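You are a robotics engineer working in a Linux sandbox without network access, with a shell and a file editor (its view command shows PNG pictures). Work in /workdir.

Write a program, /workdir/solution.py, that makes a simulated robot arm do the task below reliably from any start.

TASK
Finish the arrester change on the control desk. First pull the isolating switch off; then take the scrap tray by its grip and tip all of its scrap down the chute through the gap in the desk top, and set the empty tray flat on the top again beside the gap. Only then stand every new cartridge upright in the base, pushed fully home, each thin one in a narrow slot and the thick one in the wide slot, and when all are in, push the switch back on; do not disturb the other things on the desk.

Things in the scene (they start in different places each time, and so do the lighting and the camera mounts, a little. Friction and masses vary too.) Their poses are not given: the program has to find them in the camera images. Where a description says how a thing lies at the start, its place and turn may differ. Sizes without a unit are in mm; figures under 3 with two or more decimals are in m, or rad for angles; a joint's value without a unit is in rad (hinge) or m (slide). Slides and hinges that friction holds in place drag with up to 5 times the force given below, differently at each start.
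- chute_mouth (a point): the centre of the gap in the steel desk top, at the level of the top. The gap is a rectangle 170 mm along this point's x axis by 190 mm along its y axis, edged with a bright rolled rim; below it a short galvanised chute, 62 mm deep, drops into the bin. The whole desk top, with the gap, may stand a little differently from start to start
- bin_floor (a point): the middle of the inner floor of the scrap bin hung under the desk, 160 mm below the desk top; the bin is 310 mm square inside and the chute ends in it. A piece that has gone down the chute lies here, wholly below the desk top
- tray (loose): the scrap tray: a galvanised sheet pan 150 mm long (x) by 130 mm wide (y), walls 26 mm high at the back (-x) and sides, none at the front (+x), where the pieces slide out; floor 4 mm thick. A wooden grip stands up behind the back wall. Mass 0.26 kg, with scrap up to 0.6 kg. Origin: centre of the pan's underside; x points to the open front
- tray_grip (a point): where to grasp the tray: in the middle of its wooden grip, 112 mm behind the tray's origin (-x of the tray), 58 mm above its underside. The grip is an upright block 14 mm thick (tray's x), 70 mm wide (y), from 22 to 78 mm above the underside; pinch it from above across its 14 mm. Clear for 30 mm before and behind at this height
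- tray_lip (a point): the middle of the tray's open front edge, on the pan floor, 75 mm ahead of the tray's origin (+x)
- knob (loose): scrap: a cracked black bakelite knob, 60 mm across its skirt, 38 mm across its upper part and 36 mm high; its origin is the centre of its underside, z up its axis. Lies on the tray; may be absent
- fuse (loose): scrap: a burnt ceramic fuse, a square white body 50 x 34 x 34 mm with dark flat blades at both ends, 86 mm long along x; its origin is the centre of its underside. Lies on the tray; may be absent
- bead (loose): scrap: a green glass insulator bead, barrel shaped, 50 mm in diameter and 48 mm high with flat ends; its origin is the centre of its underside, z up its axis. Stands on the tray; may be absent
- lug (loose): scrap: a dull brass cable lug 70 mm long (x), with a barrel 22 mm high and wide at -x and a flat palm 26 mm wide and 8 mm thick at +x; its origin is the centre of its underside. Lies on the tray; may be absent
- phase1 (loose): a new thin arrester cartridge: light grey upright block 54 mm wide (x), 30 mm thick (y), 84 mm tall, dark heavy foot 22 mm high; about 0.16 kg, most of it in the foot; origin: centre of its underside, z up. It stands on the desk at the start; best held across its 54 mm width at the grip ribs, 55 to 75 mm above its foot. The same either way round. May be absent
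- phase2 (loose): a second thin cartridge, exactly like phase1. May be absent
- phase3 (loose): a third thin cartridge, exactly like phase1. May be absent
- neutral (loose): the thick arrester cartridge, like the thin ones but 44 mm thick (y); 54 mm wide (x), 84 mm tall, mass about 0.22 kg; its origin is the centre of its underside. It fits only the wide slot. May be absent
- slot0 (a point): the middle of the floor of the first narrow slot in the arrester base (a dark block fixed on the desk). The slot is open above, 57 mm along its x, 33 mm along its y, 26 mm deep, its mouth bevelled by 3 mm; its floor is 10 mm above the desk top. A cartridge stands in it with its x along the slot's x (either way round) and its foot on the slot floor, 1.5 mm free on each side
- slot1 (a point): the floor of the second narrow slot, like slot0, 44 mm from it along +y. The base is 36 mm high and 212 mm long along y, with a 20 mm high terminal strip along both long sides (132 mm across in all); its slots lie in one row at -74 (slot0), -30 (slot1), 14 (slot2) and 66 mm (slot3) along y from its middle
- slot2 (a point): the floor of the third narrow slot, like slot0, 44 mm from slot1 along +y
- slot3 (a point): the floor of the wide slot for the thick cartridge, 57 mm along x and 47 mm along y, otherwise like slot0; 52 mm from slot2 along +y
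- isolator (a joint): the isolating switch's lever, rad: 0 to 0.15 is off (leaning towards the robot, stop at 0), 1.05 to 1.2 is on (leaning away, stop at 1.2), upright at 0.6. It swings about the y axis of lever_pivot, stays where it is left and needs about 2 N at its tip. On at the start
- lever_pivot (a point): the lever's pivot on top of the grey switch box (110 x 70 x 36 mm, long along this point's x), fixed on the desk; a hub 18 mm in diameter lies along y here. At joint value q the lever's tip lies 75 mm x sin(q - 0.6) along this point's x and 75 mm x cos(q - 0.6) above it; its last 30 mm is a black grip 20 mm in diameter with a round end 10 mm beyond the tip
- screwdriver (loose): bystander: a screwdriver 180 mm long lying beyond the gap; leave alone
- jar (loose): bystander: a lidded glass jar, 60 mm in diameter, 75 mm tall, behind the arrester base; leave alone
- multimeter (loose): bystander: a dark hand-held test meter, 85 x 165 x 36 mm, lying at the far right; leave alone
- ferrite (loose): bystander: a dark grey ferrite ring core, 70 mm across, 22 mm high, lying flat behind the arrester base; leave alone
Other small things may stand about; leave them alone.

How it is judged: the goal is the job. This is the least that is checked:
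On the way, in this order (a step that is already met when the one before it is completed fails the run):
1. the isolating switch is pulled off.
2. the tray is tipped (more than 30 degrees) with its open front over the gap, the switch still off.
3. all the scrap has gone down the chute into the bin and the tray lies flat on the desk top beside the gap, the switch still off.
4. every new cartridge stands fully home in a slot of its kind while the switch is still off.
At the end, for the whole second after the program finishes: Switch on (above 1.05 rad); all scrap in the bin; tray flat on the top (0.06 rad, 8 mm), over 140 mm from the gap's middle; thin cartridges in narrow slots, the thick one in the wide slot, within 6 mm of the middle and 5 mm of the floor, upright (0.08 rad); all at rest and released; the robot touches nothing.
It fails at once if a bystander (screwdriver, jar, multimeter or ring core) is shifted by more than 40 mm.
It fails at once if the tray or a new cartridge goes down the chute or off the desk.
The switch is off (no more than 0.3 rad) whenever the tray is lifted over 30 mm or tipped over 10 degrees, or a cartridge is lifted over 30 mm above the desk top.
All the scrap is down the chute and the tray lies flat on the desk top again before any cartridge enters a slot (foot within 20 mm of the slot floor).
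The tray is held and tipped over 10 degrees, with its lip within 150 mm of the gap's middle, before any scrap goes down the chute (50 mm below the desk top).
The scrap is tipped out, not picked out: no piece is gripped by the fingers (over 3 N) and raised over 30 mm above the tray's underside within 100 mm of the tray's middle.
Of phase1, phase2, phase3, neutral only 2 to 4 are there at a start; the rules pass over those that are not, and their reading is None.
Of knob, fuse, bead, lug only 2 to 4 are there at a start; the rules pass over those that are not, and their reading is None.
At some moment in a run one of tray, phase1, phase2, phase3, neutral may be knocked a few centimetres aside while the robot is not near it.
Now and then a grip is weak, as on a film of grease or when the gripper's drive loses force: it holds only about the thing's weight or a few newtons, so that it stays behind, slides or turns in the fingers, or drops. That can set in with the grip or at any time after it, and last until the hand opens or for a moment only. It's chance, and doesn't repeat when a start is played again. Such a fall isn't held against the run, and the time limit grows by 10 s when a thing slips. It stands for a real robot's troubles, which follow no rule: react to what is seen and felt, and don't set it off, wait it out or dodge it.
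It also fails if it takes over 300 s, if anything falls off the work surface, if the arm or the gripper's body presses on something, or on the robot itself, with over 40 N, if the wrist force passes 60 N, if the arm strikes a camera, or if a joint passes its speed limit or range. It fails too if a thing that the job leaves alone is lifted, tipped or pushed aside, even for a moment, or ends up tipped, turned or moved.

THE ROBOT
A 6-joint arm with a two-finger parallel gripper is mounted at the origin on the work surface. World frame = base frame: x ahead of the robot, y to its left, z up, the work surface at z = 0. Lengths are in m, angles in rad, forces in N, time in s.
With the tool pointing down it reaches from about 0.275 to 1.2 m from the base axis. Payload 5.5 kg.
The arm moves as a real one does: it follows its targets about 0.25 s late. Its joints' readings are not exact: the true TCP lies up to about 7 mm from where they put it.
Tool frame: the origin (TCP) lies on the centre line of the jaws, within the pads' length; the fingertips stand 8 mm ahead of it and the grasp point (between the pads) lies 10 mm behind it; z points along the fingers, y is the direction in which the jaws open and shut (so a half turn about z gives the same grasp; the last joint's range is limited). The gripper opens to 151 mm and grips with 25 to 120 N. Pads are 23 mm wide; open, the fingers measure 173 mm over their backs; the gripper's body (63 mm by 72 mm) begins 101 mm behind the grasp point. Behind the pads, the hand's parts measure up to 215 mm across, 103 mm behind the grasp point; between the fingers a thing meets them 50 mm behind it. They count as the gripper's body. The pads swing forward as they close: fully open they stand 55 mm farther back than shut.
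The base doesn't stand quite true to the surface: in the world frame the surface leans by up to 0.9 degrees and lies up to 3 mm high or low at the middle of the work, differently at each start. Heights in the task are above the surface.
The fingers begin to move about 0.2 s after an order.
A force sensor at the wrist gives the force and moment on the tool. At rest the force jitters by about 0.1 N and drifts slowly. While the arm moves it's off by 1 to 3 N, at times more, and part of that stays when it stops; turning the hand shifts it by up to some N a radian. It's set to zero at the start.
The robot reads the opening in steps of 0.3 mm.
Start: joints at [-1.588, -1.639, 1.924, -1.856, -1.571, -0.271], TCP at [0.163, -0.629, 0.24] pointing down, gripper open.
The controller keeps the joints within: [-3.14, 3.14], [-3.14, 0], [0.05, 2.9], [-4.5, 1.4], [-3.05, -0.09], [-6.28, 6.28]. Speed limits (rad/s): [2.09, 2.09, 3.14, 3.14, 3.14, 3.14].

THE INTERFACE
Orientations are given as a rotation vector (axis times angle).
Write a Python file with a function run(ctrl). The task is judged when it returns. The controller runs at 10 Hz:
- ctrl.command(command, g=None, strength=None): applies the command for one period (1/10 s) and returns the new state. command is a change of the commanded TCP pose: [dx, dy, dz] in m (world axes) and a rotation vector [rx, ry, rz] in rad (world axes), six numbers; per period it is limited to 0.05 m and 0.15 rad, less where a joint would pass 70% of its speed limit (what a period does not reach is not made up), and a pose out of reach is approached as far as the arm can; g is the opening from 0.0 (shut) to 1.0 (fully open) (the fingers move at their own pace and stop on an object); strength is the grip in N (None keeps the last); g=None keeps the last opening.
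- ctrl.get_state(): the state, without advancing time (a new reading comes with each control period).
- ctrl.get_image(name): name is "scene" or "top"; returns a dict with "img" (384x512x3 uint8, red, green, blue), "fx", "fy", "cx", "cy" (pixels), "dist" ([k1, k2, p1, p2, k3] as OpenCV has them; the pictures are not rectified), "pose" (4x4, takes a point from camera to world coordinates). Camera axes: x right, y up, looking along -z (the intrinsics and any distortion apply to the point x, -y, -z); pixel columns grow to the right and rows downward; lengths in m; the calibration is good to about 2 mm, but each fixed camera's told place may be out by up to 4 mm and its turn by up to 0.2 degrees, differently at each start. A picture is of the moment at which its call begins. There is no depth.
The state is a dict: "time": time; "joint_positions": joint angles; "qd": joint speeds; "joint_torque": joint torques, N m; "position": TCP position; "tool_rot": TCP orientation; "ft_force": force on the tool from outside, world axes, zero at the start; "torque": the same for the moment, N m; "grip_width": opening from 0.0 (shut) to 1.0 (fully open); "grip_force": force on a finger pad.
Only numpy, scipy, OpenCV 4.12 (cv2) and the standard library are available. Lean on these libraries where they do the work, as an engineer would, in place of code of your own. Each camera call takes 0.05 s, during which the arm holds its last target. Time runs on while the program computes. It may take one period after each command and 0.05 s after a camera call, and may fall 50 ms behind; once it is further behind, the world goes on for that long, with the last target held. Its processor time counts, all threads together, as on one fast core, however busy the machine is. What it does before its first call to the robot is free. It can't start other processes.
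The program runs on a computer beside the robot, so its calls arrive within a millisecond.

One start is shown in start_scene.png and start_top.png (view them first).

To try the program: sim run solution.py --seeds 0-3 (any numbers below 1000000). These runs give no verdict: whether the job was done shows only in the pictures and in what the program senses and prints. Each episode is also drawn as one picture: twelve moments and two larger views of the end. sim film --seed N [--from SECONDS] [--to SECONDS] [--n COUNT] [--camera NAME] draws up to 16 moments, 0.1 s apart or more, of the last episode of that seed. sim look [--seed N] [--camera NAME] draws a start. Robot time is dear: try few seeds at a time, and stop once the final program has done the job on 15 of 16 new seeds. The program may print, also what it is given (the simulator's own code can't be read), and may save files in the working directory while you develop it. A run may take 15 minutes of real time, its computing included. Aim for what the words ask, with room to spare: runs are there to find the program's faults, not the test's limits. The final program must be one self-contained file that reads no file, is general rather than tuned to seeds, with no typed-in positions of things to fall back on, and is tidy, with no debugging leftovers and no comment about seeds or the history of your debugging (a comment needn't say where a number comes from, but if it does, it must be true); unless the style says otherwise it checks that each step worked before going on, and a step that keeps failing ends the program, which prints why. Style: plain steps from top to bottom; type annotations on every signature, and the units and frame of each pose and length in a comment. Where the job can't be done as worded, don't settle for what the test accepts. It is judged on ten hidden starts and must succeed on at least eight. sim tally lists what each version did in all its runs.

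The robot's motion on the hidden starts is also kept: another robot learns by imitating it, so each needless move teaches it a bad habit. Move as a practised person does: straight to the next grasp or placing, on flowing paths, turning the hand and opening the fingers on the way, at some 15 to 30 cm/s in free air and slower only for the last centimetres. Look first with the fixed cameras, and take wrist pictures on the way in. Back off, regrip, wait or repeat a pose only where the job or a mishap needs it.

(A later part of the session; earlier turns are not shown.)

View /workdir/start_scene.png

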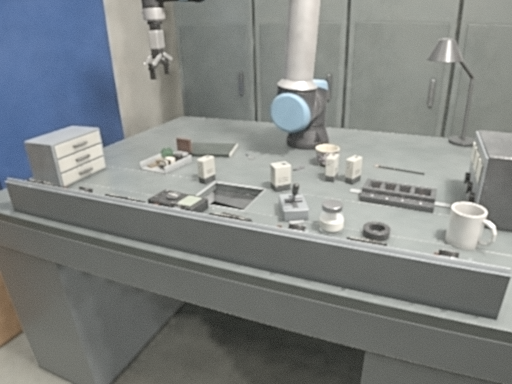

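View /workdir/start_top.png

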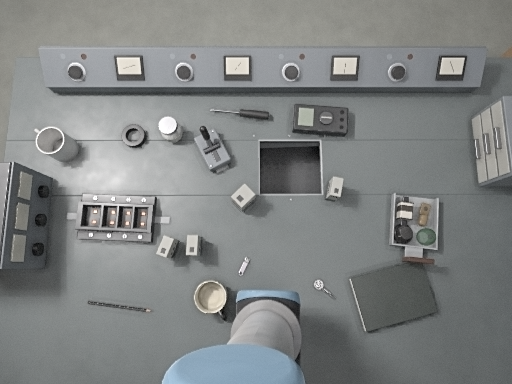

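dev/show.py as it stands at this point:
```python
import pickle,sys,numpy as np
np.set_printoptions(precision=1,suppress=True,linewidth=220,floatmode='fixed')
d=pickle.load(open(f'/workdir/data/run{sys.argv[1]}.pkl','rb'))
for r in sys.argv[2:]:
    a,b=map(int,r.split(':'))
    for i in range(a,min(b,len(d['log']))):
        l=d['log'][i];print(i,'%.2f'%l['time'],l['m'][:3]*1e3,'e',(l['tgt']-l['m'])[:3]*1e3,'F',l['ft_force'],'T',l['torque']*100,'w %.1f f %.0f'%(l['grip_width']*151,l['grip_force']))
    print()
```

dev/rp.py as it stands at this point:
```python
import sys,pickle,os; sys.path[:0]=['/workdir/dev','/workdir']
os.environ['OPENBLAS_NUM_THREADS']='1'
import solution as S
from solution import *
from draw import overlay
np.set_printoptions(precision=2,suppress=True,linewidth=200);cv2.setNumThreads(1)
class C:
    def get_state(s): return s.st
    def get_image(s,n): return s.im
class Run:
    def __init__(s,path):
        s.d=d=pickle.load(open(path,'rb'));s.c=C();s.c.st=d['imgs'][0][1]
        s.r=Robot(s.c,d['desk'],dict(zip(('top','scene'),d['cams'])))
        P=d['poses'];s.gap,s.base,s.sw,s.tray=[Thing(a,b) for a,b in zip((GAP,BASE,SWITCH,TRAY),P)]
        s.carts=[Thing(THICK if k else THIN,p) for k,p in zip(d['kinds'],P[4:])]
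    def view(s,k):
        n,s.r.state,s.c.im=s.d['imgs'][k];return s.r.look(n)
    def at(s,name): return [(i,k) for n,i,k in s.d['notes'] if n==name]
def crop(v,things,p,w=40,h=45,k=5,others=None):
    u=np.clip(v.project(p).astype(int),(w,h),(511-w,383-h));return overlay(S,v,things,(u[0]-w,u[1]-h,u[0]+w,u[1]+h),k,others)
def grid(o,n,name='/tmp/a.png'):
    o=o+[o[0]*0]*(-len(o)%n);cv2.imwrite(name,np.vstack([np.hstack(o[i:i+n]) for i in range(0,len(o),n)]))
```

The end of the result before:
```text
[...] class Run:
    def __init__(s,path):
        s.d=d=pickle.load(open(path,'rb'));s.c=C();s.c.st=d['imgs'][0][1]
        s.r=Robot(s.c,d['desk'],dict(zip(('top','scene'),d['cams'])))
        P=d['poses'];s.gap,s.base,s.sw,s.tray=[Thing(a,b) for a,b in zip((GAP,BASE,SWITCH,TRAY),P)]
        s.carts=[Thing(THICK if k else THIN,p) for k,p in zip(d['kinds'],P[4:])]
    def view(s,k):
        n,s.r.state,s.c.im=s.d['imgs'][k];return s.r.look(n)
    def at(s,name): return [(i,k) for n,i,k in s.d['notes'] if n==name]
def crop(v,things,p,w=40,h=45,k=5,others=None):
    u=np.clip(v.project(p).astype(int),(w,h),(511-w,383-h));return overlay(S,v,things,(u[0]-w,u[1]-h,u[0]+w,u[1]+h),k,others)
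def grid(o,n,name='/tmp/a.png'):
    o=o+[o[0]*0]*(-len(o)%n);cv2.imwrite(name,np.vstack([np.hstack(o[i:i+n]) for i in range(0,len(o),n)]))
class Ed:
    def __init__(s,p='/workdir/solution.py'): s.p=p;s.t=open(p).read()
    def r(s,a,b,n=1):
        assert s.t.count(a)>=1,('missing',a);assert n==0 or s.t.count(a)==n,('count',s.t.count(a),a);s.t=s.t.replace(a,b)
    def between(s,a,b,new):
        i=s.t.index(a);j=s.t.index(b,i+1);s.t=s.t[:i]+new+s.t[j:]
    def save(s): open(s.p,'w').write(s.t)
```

```bash
cd /workdir && sed -n '1105,1200p' solution.py; cat dev/rec.py; cat dev/draw.py; sim tally; ls pics | tail -20; ls data | head -80
```

View /workdir/start_scene.png

View /workdir/start_top.png

```text


@dataclass(frozen=True)
class Grasp:
    pose: Array     # of the hand, m, desk frame
    width: float    # m, between the pads
    room: float     # m, that each open finger has on either side
    fits: bool      # whether the cartridge can go into a slot from this grasp


def thickness(cartridge: Thing) -> float:
    """A cartridge's size (m) along its y."""
    return float(2 * cartridge.shape.boxes[0, 1, 1])


def finger_room(pose: Array, width: float, others: Sequence[Thing]) -> float:
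    """Room (m) that an open finger can have on either side at a hand pose (m, desk frame) and grip width (m)."""
    return max(min(room, clearance(apply(pose, hand_points(width + 2 * room)), others))
               for room in (0.013, 0.011, 0.009, 0.007, 0.005))


def choose_grasp(bench: Bench, cartridge: Thing) -> Grasp:
    """Across the ribs if there is room and the cartridge stands; otherwise whatever way will do."""
    lying = tilt_of(cartridge.pose) > 0.6
    grasps = []
    for frame, width in ((np.eye(4), CARTRIDGE_WIDTH), (QUARTER_TURN, thickness(cartridge))):
        at_ribs = cartridge.pose @ make_pose(RIBS) @ frame
        if lying:       # swing the hand about the jaws' axis until it comes nearly from above
            swing = min(tilt_of(cartridge.pose) - 0.3, 1.2)
            at_ribs = max((at_ribs @ make_pose(turn=sign * swing * X) for sign in (1, -1)), key=lambda pose: pose[2, 2])
        if abs(at_ribs[2, 0]) < 0.5:
            for aside, back in ((0, 0), (0, 0.008), (0.007, 0.004), (-0.007, 0.004), (0, 0.015)):   # m, hand frame
                pose = at_ribs @ make_pose((0, aside, back - 0.010 - pad_setback(width)))
                pose = make_pose(max(0.006 - apply(pose, hand_points(width))[:, 2].min(), 0) * Z) @ pose
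                room = finger_room(pose, width, bench.things(but=cartridge))
                grasps.append(Grasp(pose, width, room, width == CARTRIDGE_WIDTH and not lying))
    if not grasps:
        raise Failure("a cartridge lies so that it cannot be gripped")
    return max(grasps, key=lambda grasp: (grasp.fits and grasp.room > 0.0045, min(round(grasp.room, 3), 0.011)))


def pick_up(robot: Robot, bench: Bench, cartridge: Thing) -> tuple[Thing, Grasp]:
    """Grip a cartridge and draw it up a little; returns it and the grasp."""
    grasp = choose_grasp(bench, cartridge)
    robot.opening = grasp.width + 2 * max(grasp.room, 0.005)
    cartridge, _ = approach(robot, bench, cartridge, robot.handiest(grasp.pose))
    grasp = choose_grasp(bench, cartridge)
    robot.opening = grasp.width + 2 * max(grasp.room, 0.005)
    pose = robot.handiest(grasp.pose)
    if tilt_of(cartridge.pose) > 0.1:       # its pose is less sure, and the desk may be near
        robot.move(pose @ make_pose(0.045 * Z), speed=0.08)
        robot.catch_up(0.008)
        if robot.touch((pose, 0.012)):
            robot.move(robot.target @ make_pose(0.008 * Z))
        pose = robot.target
    elif grasp.room < 0.0105:               # too tight for the arm's accuracy: feel the fingers past the tops
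        for trial in (pose @ make_pose(shift * X) for shift in (0.0, 0.004, -0.004)):
            robot.move(trial @ make_pose(0.045 * Z), speed=0.08)
            robot.catch_up(0.008)
            if not robot.touch((trial @ make_pose(0.028 * Z), 0.013)):
                pose = trial
                break
            robot.move(robot.target @ make_pose(0.006 * Z))
        else:
            raise Mishap("the fingers find no room round a cartridge")
    robot.move(pose, speed=NEAR)
    robot.catch_up(0.006)
    robot.close(grasp.width, 60)
    robot.move(make_pose(0.03 * Z) @ pose, speed=0.15)
    return cartridge, replace(grasp, pose=pose)


def carry_route(bench: Bench, start: Array, end: Array) -> list[Array]:
    """Cartridge poses (m, desk frame) from above one place to above another, passing round the gap."""
    spots = [start[:3, 3]]
    for corner in apply(bench.gap.pose, (GAP_HALF + 0.04) * [(-1, -1), (-1, 1)] @ np.eye(2, 3)):
        if spots[-1][1] < corner[1] < end[1, 3] and np.interp(
                corner[1], (spots[-1][1], end[1, 3]), (spots[-1][0], end[0, 3])) > corner[0]:
            spots.append(corner)
    spots = np.array([*spots, end[:3, 3]]) * (1, 1, 0)
    lengths = np.cumsum([0, *np.linalg.norm(np.diff(spots, axis=0), axis=1) + 1e-6])
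    line = np.vstack([np.linspace(a, b, 20) for a, b in zip(spots, spots[1:])]) + 0.1 * Z
    height = 0.135 if clearance(line, [bench.lever]) < 0.06 else 0.114
    turn = wrap(yaw_of(end) - yaw_of(start))
    return [level_pose(x, y, height, yaw_of(start) + turn * length / lengths[-1])
            for (x, y, _), length in zip(spots, lengths)]


def stand_on_desk(robot: Robot, bench: Bench, cartridge: Thing, hand: Array) -> None:
    """Stand the held cartridge on a free spot; `hand` is the hand's pose in its frame (m).

    Held from the side, it is set down leaning a little, and its heavy foot rights it.
    """
    lean = make_pose(turn=unit(np.cross(hand[:3, 2], Z)) * max(tilt_of(hand) - 0.95, 0))
    corners = apply(lean, list(product(*cartridge.shape.boxes[0].T)))
    lean = make_pose(-corners[:, 2].min() * Z) @ lean
import pickle,time,numpy as np
class Rec:
    def __init__(s,c): s.c=c;s.log=[];s.imgs=[];s.notes=[]
    def command(s,cmd,g=None,strength=None):
        st=s.c.command(cmd,g,strength);s.log.append(dict(st,cmd=np.array(cmd),g=g));return st
    def get_state(s): return s.c.get_state()
    def get_image(s,n):
        st=s.c.get_state();im=s.c.get_image(n);s.imgs.append((n,st,im));return im
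    def save(s,**k):
        key='%.6f'%s.imgs[0][2]['pose'][0,3]
        pickle.dump(dict(log=s.log,imgs=s.imgs,**k),open(f'/workdir/data/r{key}.pkl','wb'));print('KEY',key)
import cv2,numpy as np
def overlay(S,view,things,box=None,k=4,others=None):
    img=view.shot['img'][:,:,::-1]
    big=cv2.resize(img,None,fx=k,fy=k,interpolation=cv2.INTER_CUBIC)
    for t in things:
        e=view.edges_of(t,things if others is None else others)
        for p in view.project(S.apply(t.pose,e[:,:3])):
            cv2.circle(big,tuple(np.rint(((p+.5)*k-.5)*8).astype(int).tolist()),7,(0,0,255),-1,cv2.LINE_AA,3)
    if box: big=big[box[1]*k:box[3]*k,box[0]*k:box[2]*k]
    return big
version 1, dev/grab.py: 2 runs, on seeds 0-1; peak wrist force 0 N, highest fall 0 mm, largest shift of a thing to be left alone 0 mm
version 2, dev/grab.py: 48 runs, on seeds 0-47; peak wrist force 0 N, highest fall 0 mm, largest shift of a thing to be left alone 0 mm
version 3, dev/x1.py: 1 runs, on seeds 0; peak wrist force 26 N, highest fall 141 mm, largest shift of a thing to be left alone 0 mm
version 4, dev/x2.py: 1 runs, on seeds 8; peak wrist force 67 N, highest fall 72 mm, largest shift of a thing to be left alone 0 mm
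version 5, dev/x3.py: 1 runs, on seeds 8; peak wrist force 32 N, highest fall 0 mm, largest shift of a thing to be left alone 0 mm
version 6, dev/wrap.py: 4 runs, on seeds 1-4; peak wrist force 66 N, highest fall 148 mm, largest shift of a thing to be left alone 0 mm
version 7, dev/wrap.py: 4 runs, on seeds 1-4; peak wrist force 63 N, highest fall 146 mm, largest shift of a thing to be left alone 0 mm
version 8, dev/wrapfeel.py: 3 runs, on seeds 1-3; peak wrist force 25 N, highest fall 140 mm, largest shift of a thing to be left alone 0 mm
The program as it stands hasn't run.
film_27_0.png
film_52_8.png
film_53_8.png
film_57_1.png
film_57_2.png
film_57_3.png
film_57_4.png
film_61_1.png
film_61_2.png
film_61_3.png
film_61_4.png
film_64_1.png
film_64_2.png
film_64_3.png
look_1.png
look_2.png
part_0_8.png
b1
drop8.pkl
layouts.pkl
run0.pkl
run1.pkl
run2.pkl
run3.pkl
run4.pkl
run8.pkl
start0.pkl
start1.pkl
start10.pkl
start11.pkl
start12.pkl
start13.pkl
start14.pkl
start15.pkl
start16.pkl
start17.pkl
start18.pkl
start19.pkl
start2.pkl
start20.pkl
start21.pkl
start22.pkl
start23.pkl
start24.pkl
start25.pkl
start26.pkl
start27.pkl
start28.pkl
start29.pkl
start3.pkl
start30.pkl
start31.pkl
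start32.pkl
start33.pkl
start34.pkl
start35.pkl
start36.pkl
start37.pkl
start38.pkl
start39.pkl
start4.pkl
start40.pkl
start41.pkl
start42.pkl
start43.pkl
start44.pkl
start45.pkl
start46.pkl
start47.pkl
start5.pkl
start6.pkl
start7.pkl
start8.pkl
start9.pkl
```

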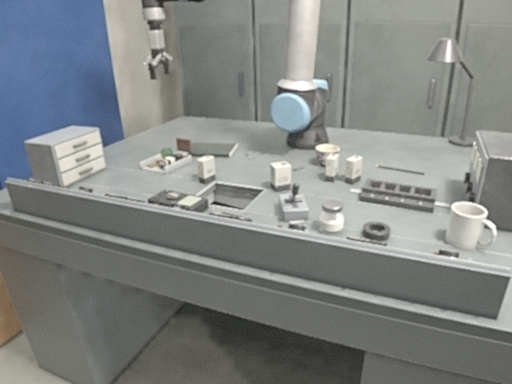

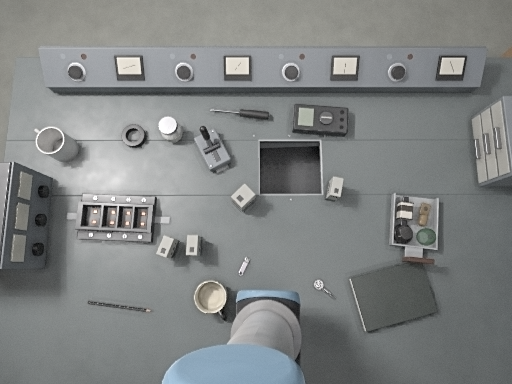

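```bash
cd /workdir && python3 - <<'E'
import pickle
for s in (1,2,3):
    d=pickle.load(open(f'data/run{s}.pkl','rb'))
    print(s,len(d['log']),[(n,i,k) for n,i,k in d['notes'] if not n.endswith('_io')])
E
```

View /workdir/pics/film_64_1.png

```text
1 583 [('push_lever', 0, 2), ('pour', 77, 2), ('plan_pour', 113, 4), ('tray_sits_firm', 141, 4), ('tray_sits_firm', 159, 5), ('tray_is_empty', 212, 7), ('pick_up', 212, 7), ('carry_route', 239, 8), ('sight_in_hand', 273, 8), ('feel_for_slot', 273, 9), ('push_home', 334, 9), ('foot_shows', 359, 11), ('pick_up', 359, 11), ('carry_route', 388, 12), ('sight_in_hand', 406, 12), ('feel_for_slot', 406, 13), ('push_home', 464, 13), ('foot_shows', 489, 15), ('pick_up', 489, 15), ('carry_route', 522, 16), ('sight_in_hand', 548, 16), ('feel_for_slot', 548, 17), ('take_stock', 583, 17)]
2 504 [('push_lever', 0, 2), ('pour', 79, 2), ('plan_pour', 114, 4), ('tray_sits_firm', 127, 4), ('tray_sits_firm', 145, 5), ('tray_is_empty', 183, 7), ('pick_up', 183, 7), ('carry_route', 217, 8), ('sight_in_hand', 245, 8), ('feel_for_slot', 245, 9), ('push_home', 305, 9), ('foot_shows', 330, 11), ('pick_up', 330, 11), ('carry_route', 364, 12), ('sight_in_hand', 387, 12), ('feel_for_slot', 387, 13), ('push_home', 447, 13), ('foot_shows', 471, 15), ('pick_up', 471, 15), ('carry_route', 499, 16), ('take_stock', 504, 16)]
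3 183 [('push_lever', 0, 2), ('pour', 75, 2), ('plan_pour', 112, 4), ('tray_sits_firm', 135, 4), ('take_stock', 183, 5)]
```

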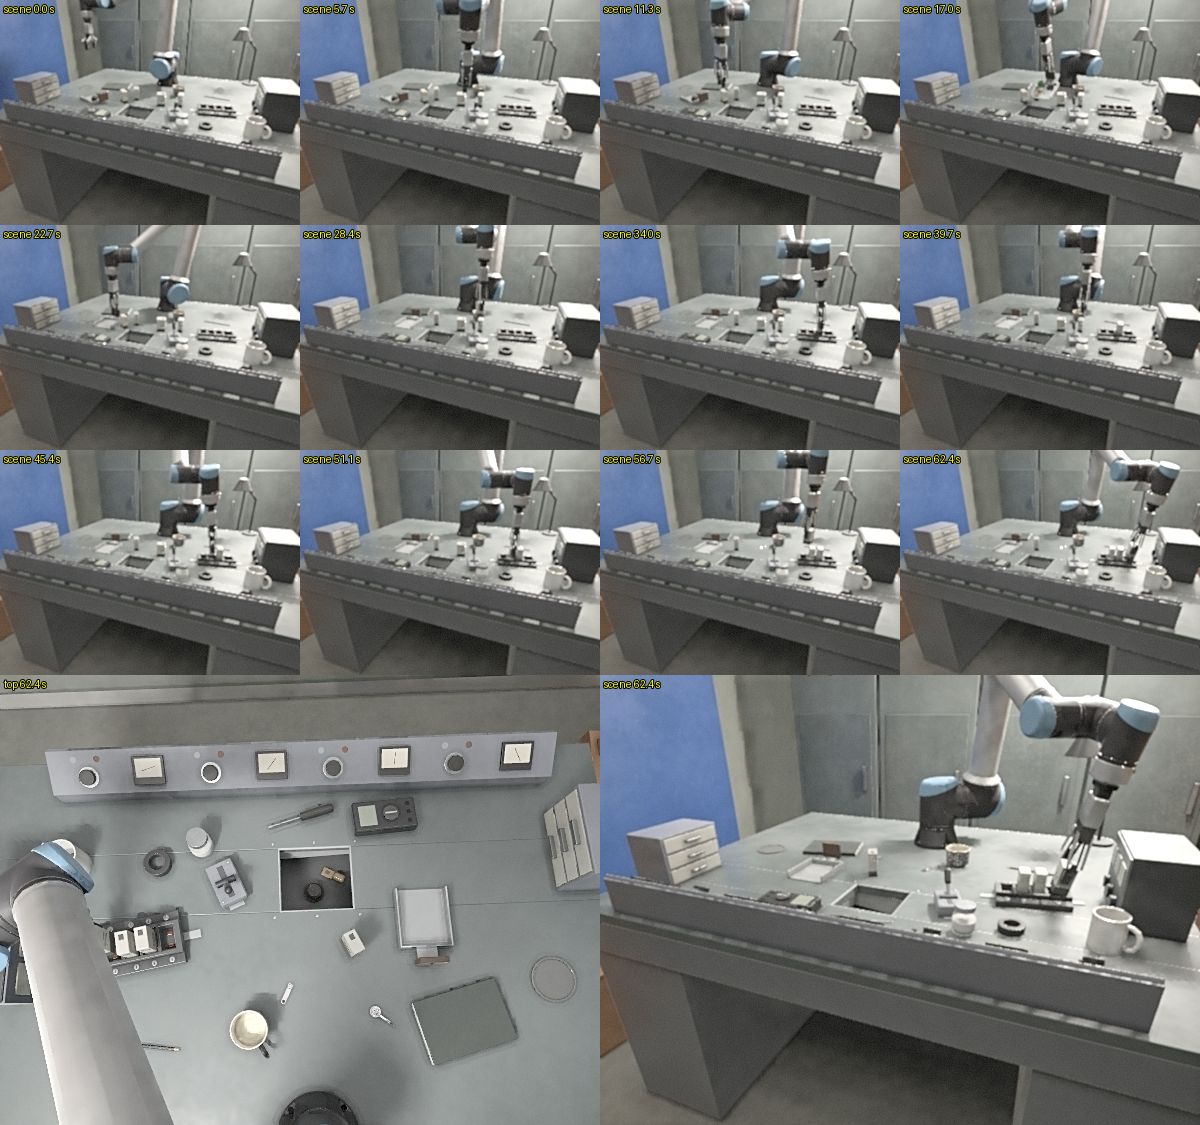

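```bash
cd /workdir && python3 dev/show.py 1 516:526 545:583; python3 dev/show.py 2 490:504; python3 dev/show.py 3 108:140
```

```bash
cd /workdir && cat > dev/t11.py <<'E'
from rp import *
o=[]
R=Run('data/run1.pkl')
for k in (8,12,16,18):
    v=R.view(k);o.append(crop(v,[],R.r.hand[:3,3]-0.03*Z))
R=Run('data/run2.pkl')
for k in (8,12,15,17):
    v=R.view(k);o.append(crop(v,[],R.r.hand[:3,3]-0.03*Z))
R=Run('data/run3.pkl')
for k in (2,4,5,6):
    v=R.view(k);o.append(crop(v,[],R.r.hand[:3,3]-0.03*Z))
grid(o,4)
for s in (1,2):
  R=Run(f'data/run{s}.pkl')
  for n,i,k in R.d['notes']:
    if n=='sight_in_hand_io': print(s,(inverse(i[2])@i[1])[:3,3]*1e3)
E
python3 dev/t11.py
```

View /tmp/a.png

```text
516 54.32 [469.0  90.7  52.4] e [ 0.0  0.0 -2.1] F [0.3 0.6 0.1] T [ 2.9 -6.4  1.1] w 79.9 f 0
517 54.42 [468.9  90.7  51.3] e [ 0.0 -0.0 -1.0] F [0.4 0.3 0.4] T [ 2.7 -6.0  0.7] w 79.9 f 0
518 54.52 [468.9  90.7  50.8] e [ 0.0  0.0 -0.5] F [ 0.7 -4.0  3.1] T [-196.5  -60.6    1.8] w 65.7 f 2
519 54.62 [469.5  90.6  51.0] e [-0.5  0.1 -0.7] F [2.3 0.8 0.3] T [ 21.0 -62.1   0.6] w 52.8 f 63
520 54.72 [469.5  90.6  51.0] e [-0.5  0.1  3.1] F [1.5 0.1 2.1] T [ -5.2 -44.5   0.6] w 52.8 f 64
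521 54.82 [468.7  90.8  51.7] e [ 0.3 -0.0  9.9] F [ 0.1  0.7 -3.4] T [ 3.5 -1.5  0.9] w 52.8 f 63
522 54.92 [468.6  90.8  55.1] e [ 0.4 -0.1 18.1] F [-0.3  0.2 -3.7] T [ 2.4 -4.2  1.9] w 52.8 f 63
523 55.02 [468.6  90.8  61.9] e [ 0.4 -0.1 27.2] F [ 0.5  1.2 -3.0] T [ 3.2 -4.5  1.8] w 52.8 f 63
524 55.12 [468.8  90.8  72.3] e [ 0.2 -0.1 33.2] F [-0.2  0.5 -3.0] T [ 2.6 -6.6  1.4] w 52.8 f 63
525 55.22 [469.0  90.7  85.4] e [-0.0  0.0 36.9] F [ 0.4  0.4 -3.0] T [ 2.4 -6.7  0.6] w 52.8 f 63

545 57.22 [441.2 473.6 158.7] e [ -2.0  18.4 -12.6] F [-0.2  3.6 -3.5] T [32.1 -3.3  1.2] w 52.8 f 63
546 57.32 [440.1 482.7 153.9] e [ -1.0   9.3 -13.1] F [-0.1  2.4 -3.2] T [25.3 -3.9 -0.5] w 52.8 f 63
547 57.42 [439.5 487.4 148.3] e [ -0.4   4.6 -11.2] F [-1.0  1.0 -2.0] T [15.2 -4.4 -0.0] w 52.8 f 63
548 57.57 [439.1 490.4 141.4] e [ 0.0  1.6 -8.6] F [-0.2  1.2 -2.9] T [ 6.6 -4.3  0.8] w 52.8 f 63
549 57.67 [439.0 491.2 137.7] e [ 0.1  0.9 -9.6] F [ 0.1  0.0 -2.3] T [ 4.0 -5.4 -0.6] w 52.8 f 63
550 57.77 [438.9 491.6 133.6] e [  0.0   0.6 -12.8] F [-0.1  0.7 -2.2] T [ 6.1 -7.7 -0.0] w 52.8 f 63
551 57.87 [438.8 491.8 128.3] e [ -0.1   0.5 -17.2] F [-0.4  0.3 -2.2] T [ 14.7 -11.3   0.7] w 52.8 f 63
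552 57.97 [438.8 491.9 121.5] e [ -0.2   0.4 -17.6] F [-1.3  1.5 -2.2] T [ 33.5 -20.3   0.6] w 52.8 f 63
553 58.07 [438.6 492.1 114.1] e [ -0.1   0.3 -15.0] F [-1.0  1.1 -2.5] T [ 54.2 -31.3  -0.3] w 52.8 f 63
554 58.17 [438.5 492.2 107.5] e [ -0.1   0.2 -10.8] F [-0.7  0.7 -3.4] T [ 71.3 -39.1  -1.7] w 52.8 f 63
555 58.27 [438.4 492.3 102.5] e [ 0.0  0.1 -5.8] F [-0.2  2.4 -3.9] T [ 83.2 -44.7  -0.8] w 52.8 f 63
556 58.37 [438.3 492.3  99.4] e [ 0.1  0.1 -3.0] F [-0.3  1.5 -2.7] T [ 87.8 -46.7  -0.6] w 52.8 f 63
557 58.47 [438.3 492.3  97.7] e [ 0.2  0.1 -1.8] F [-0.8  0.5 -2.5] T [ 89.0 -47.7  -0.8] w 52.8 f 63
558 58.57 [438.3 492.3  96.7] e [ 0.2  0.1 -1.6] F [-0.2  0.7 -2.6] T [ 90.1 -47.4  -0.2] w 52.8 f 63
559 58.67 [438.3 492.3  96.0] e [ 0.1  0.1 -1.8] F [-0.1  0.5 -2.4] T [ 89.2 -46.9  -1.6] w 52.8 f 63
560 58.77 [438.4 492.3  95.2] e [ 0.1  0.1 -2.0] F [-0.7  0.2  1.8] T [37.5 -1.3 -4.5] w 52.8 f 63
561 58.87 [438.6 492.5  94.8] e [-0.2 -0.1  0.7] F [-1.6 -0.4  7.2] T [-23.3  48.6  -6.6] w 52.8 f 64
562 58.97 [438.6 492.5  94.9] e [-0.3 -0.2  0.9] F [0.1 0.9 2.0] T [ 57.9 -38.2   0.4] w 52.8 f 64
563 59.07 [438.5 492.4  95.2] e [-0.1 -0.1  0.9] F [ 0.0  0.7 -1.2] T [ 87.3 -55.5   0.8] w 52.8 f 63
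564 59.17 [438.3 492.3  95.4] e [0.0 0.0 1.0] F [ 0.2  0.8 -2.4] T [ 87.4 -50.3  -0.2] w 52.8 f 63
565 59.27 [438.2 492.2  95.7] e [0.1 0.1 0.7] F [-0.4  0.9 -2.7] T [ 88.7 -47.2  -0.8] w 52.8 f 63
566 59.37 [438.2 492.2  95.9] e [0.5 0.2 0.5] F [-0.4  0.6 -2.7] T [ 89.4 -47.1  -0.5] w 52.8 f 63
567 59.47 [438.3 492.3  96.1] e [1.0 0.2 0.3] F [-0.0  0.6 -2.8] T [ 88.9 -46.7  -1.2] w 52.8 f 63
568 59.57 [438.6 492.3  96.1] e [1.7 0.4 0.3] F [ 0.0  0.8 -2.8] T [ 88.7 -46.5  -1.3] w 52.8 f 63
569 59.67 [439.2 492.4  96.2] e [2.4 0.5 0.2] F [-0.0  1.2 -2.7] T [ 88.9 -47.4  -1.0] w 52.8 f 63
570 59.77 [440.0 492.6  96.2] e [2.8 0.6 0.2] F [-0.6  0.8 -2.7] T [ 88.7 -46.3  -0.6] w 52.8 f 63
571 59.87 [441.1 492.8  96.2] e [3.0 0.6 0.2] F [-0.0  1.0 -3.1] T [ 88.7 -47.0  -0.7] w 52.8 f 63
572 59.97 [442.3 493.0  96.2] e [3.1 0.6 0.2] F [-0.1  0.5 -3.2] T [ 88.3 -47.0  -0.6] w 52.8 f 63
573 60.07 [443.5 493.1  96.2] e [3.2 0.6 0.2] F [-0.8  0.7 -2.8] T [ 89.0 -46.4  -0.1] w 52.8 f 63
574 60.17 [444.7 493.4  96.2] e [3.2 0.6 0.2] F [-1.0  0.4 -3.0] T [ 89.5 -47.1   0.5] w 52.8 f 63
575 60.27 [446.0 493.6  96.2] e [3.2 0.6 0.2] F [-1.0  0.5 -2.7] T [ 88.4 -47.3  -0.5] w 52.8 f 63
576 60.37 [447.2 493.8  96.2] e [3.2 0.6 0.2] F [-0.3  0.3 -2.7] T [ 88.3 -46.4  -0.0] w 52.8 f 63
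577 60.47 [448.5 494.0  96.2] e [3.2 0.6 0.2] F [-0.4 -0.1 -3.0] T [ 89.9 -47.6   0.7] w 52.8 f 63
578 60.57 [449.8 494.3  96.2] e [3.2 0.6 0.2] F [-0.9  0.3 -3.1] T [ 89.0 -48.1  -0.3] w 52.8 f 63
579 60.67 [451.1 494.5  96.2] e [3.2 0.6 0.2] F [-0.5  1.2 -2.7] T [ 88.6 -46.8  -0.6] w 52.8 f 63
580 60.77 [452.3 494.7  96.2] e [3.2 0.6 0.2] F [-0.9  0.8 -2.7] T [ 89.0 -46.8  -0.1] w 52.8 f 63
581 60.87 [453.6 495.0  96.2] e [3.2 0.6 0.2] F [-0.8  0.5 -2.8] T [ 89.6 -47.9  -0.6] w 52.8 f 63
582 60.97 [454.9 495.2  96.2] e [3.2 0.6 0.2] F [-0.4  1.2 -2.9] T [ 90.1 -47.0  -0.7] w 52.8 f 63

490 51.40 [516.2 118.5  70.4] e [ -0.2  -0.0 -16.1] F [ 0.1 -1.6 -0.4] T [-2.9 -4.0  0.0] w 75.4 f 0
491 51.50 [516.0 118.5  63.1] e [-0.0 -0.0 -8.8] F [-0.9 -0.7 -0.9] T [-3.6 -3.7  0.0] w 75.4 f 0
492 51.60 [516.0 118.5  58.7] e [ 0.0  0.0 -4.4] F [-0.5 -0.3 -0.3] T [-2.2 -4.0  0.9] w 75.4 f 0
493 51.70 [515.9 118.5  56.4] e [ 0.1 -0.0 -2.1] F [-0.3 -0.6  0.3] T [-3.0 -4.7  0.3] w 75.4 f 0
494 51.80 [515.9 118.5  55.3] e [ 0.0  0.0 -1.0] F [-0.6 -0.1 -0.3] T [-3.1 -4.4  0.6] w 75.4 f 0
495 51.90 [516.0 118.5  54.8] e [ 0.0 -0.0 -0.5] F [-0.4  0.1 -0.1] T [-2.8 -5.6  0.7] w 61.2 f 0
496 52.00 [516.6 118.4  55.1] e [-0.6  0.1 -0.7] F [-0.7  0.7  6.8] T [11.2 12.5  0.1] w 52.8 f 64
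497 52.10 [516.6 118.4  55.1] e [-0.6  0.0  3.0] F [ 0.7 -0.2  3.8] T [-10.2 -37.5   0.4] w 52.8 f 64
498 52.20 [515.8 118.5  55.8] e [0.1 0.0 9.8] F [ 0.1  0.3 -1.5] T [-4.0 -1.0  0.2] w 53.6 f 19
499 52.30 [515.8 118.5  59.3] e [ 0.2  0.0 18.0] F [-0.5 -0.1 -1.8] T [-9.7 -7.2 -0.4] w 53.9 f 10
500 52.40 [515.8 118.5  66.1] e [ 0.2 -0.0 27.1] F [-1.0  0.0 -2.1] T [-1.9 -4.5  0.7] w 53.9 f 8
501 52.50 [516.0 118.5  76.5] e [ 0.0 -0.0 33.0] F [-0.5  0.0 -1.1] T [ 3.4 -1.0  0.9] w 53.9 f 6
502 52.60 [516.2 118.5  89.6] e [-0.2  0.0 36.7] F [-1.1 -0.1 -0.3] T [ 4.4 -0.0  0.5] w 53.4 f 10
503 52.70 [516.5 118.4 104.6] e [-0.5  0.1 38.5] F [-1.6 -1.1 -0.3] T [-2.9 -5.0  0.4] w 32.7 f 0

108 12.62 [ 589.6 -336.0   50.1] e [ 0.1 -0.0 -2.1] F [-0.0 -0.3 -1.0] T [-0.3  0.1 -0.1] w 39.9 f 0
109 12.72 [ 589.6 -336.0   49.0] e [ 0.0 -0.1 -1.0] F [-0.0  0.1 -0.6] T [-0.0  0.5 -0.5] w 39.9 f 0
110 12.82 [ 589.6 -336.0   48.5] e [ 0.0 -0.0 -0.5] F [-0.3 -0.2 -0.6] T [-0.6  0.3  0.1] w 25.7 f 0
111 12.93 [ 589.9 -336.1   48.5] e [-0.3  0.1 -0.5] F [ 1.5  3.7 10.4] T [120.7 -17.4  -7.5] w 11.2 f 80
112 13.07 [ 590.0 -336.3   48.7] e [-0.3  0.3  2.3] F [-1.7  0.3  6.2] T [29.4 56.8 -9.4] w 10.9 f 90
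113 13.18 [ 589.6 -336.0   49.2] e [ 0.0 -0.0  7.8] F [ 0.3  0.2 -3.7] T [ 13.7 -33.7   3.7] w 13.1 f 28
114 13.28 [ 589.5 -335.9   51.9] e [ 0.1 -0.2 14.1] F [-0.8 -1.4 -2.2] T [  9.5 -15.2   0.8] w 13.7 f 11
115 13.38 [ 589.5 -335.9   57.3] e [ 0.1 -0.1 20.7] F [ 0.5 -1.0 -0.9] T [ 5.3 -8.9  0.7] w 13.7 f 11
116 13.47 [ 589.5 -335.9   65.1] e [ 0.2 -0.1 24.9] F [ 0.9 -0.5 -6.7] T [ 22.5 -58.8   1.0] w 9.8 f 93
117 13.57 [ 589.6 -335.7   74.7] e [ 3.5 -0.3 24.3] F [-0.8 -0.5 -8.0] T [ 23.0 -41.0   1.0] w 9.8 f 94
118 13.68 [ 590.9 -335.7   84.6] e [ 8.9 -0.0 20.4] F [-0.9 -0.6 -5.7] T [ 20.8 -35.5  -0.6] w 9.8 f 94
119 13.78 [ 594.2 -335.7   93.2] e [15.2  0.0 14.8] F [-0.7 -1.1 -4.0] T [ 19.5 -33.3  -0.5] w 9.8 f 94
120 13.88 [ 600.0 -335.7   99.7] e [21.6 -0.1  8.3] F [-1.5 -1.7 -5.2] T [ 17.6 -32.8   0.7] w 9.8 f 94
121 13.97 [ 608.3 -335.7  103.7] e [24.5 -0.4  4.3] F [-1.5  0.7 -5.8] T [ 16.2 -41.0   1.9] w 9.8 f 94
122 14.07 [ 618.2 -335.8  105.8] e [24.7 -0.8  2.2] F [-2.8  0.3 -4.4] T [ 14.4 -49.2   1.6] w 9.8 f 94
123 14.18 [ 628.3 -336.1  106.8] e [23.5 -1.2  1.2] F [ 0.4 -0.5 -5.9] T [  9.4 -53.2   1.5] w 9.8 f 94
124 14.28 [ 638.1 -336.6  107.2] e [21.4 -1.4  0.8] F [ 0.0  0.6 -6.1] T [  4.7 -55.3  -1.6] w 9.8 f 94
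125 14.38 [ 647.1 -337.0  107.5] e [19.0 -1.3  0.5] F [ 0.5  0.1 -5.2] T [ -0.2 -57.7  -1.0] w 9.8 f 94
126 14.47 [ 655.1 -337.5  107.6] e [16.3 -1.0  0.4] F [ 0.1 -0.0 -6.0] T [ -5.4 -59.0   0.3] w 9.8 f 94
127 14.57 [ 662.1 -337.9  107.6] e [13.7 -0.4  0.4] F [-0.1 -1.3 -5.7] T [-10.5 -57.0  -2.2] w 9.8 f 94
128 14.68 [ 667.9 -338.0  107.6] e [11.1  0.5  0.4] F [ 0.2 -1.2 -6.5] T [-16.0 -57.1   1.2] w 9.8 f 94
129 14.78 [ 672.6 -337.8  107.6] e [8.5 1.6 0.4] F [ 0.1 -0.4 -5.7] T [-22.3 -55.4  -1.4] w 9.8 f 94
130 14.88 [ 676.3 -337.2  107.6] e [6.1 3.0 0.4] F [-0.2 -0.6 -5.5] T [-26.6 -52.5   1.2] w 9.8 f 94
131 14.97 [ 679.0 -335.9  107.6] e [3.8 4.7 0.4] F [-0.5 -0.0 -5.9] T [-32.7 -48.4  -2.4] w 9.8 f 94
132 15.07 [ 680.6 -334.0  107.5] e [1.8 6.5 0.5] F [-0.5 -1.5 -5.6] T [-37.9 -46.1   1.6] w 9.8 f 94
133 15.18 [ 681.5 -331.3  107.6] e [-0.1  8.6  0.4] F [ 0.9 -0.1 -4.1] T [-41.5 -43.1  -2.0] w 9.8 f 94
134 15.28 [ 681.5 -327.8  107.5] e [-1.6 10.8  0.5] F [-1.0 -1.0 -5.9] T [-43.8 -39.1   0.7] w 9.8 f 94
135 15.43 [ 680.5 -321.6  107.7] e [-2.0  9.2  5.5] F [ 0.3  0.0 -6.1] T [-43.8 -33.5  -0.9] w 9.8 f 94
136 15.53 [ 679.5 -317.8  109.3] e [-3.1  6.1 11.3] F [ 0.9 -0.1 -6.6] T [-41.1 -31.9  -2.6] w 9.8 f 94
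137 15.62 [ 678.1 -315.0  113.3] e [-5.2 -2.3 14.9] F [ 1.5  1.0 -5.8] T [-27.9 -33.2  -1.2] w 9.8 f 94
138 15.72 [ 675.9 -315.3  119.0] e [ -7.9 -14.1  16.7] F [ 1.4  0.4 -6.1] T [-20.8 -32.1  -4.7] w 9.8 f 94
139 15.82 [ 672.8 -320.2  125.4] e [-11.6 -26.1  12.6] F [ 0.3  0.6 -6.6] T [-19.8 -31.2  -2.1] w 9.8 f 94
```

```text
1 [ 0.   -5.2   0.86]
1 [-0.   -2.12  4.62]
1 [-0.    5.36  4.91]
2 [-0.    3.79 -0.52]
2 [-0.    2.83 -0.53]
```

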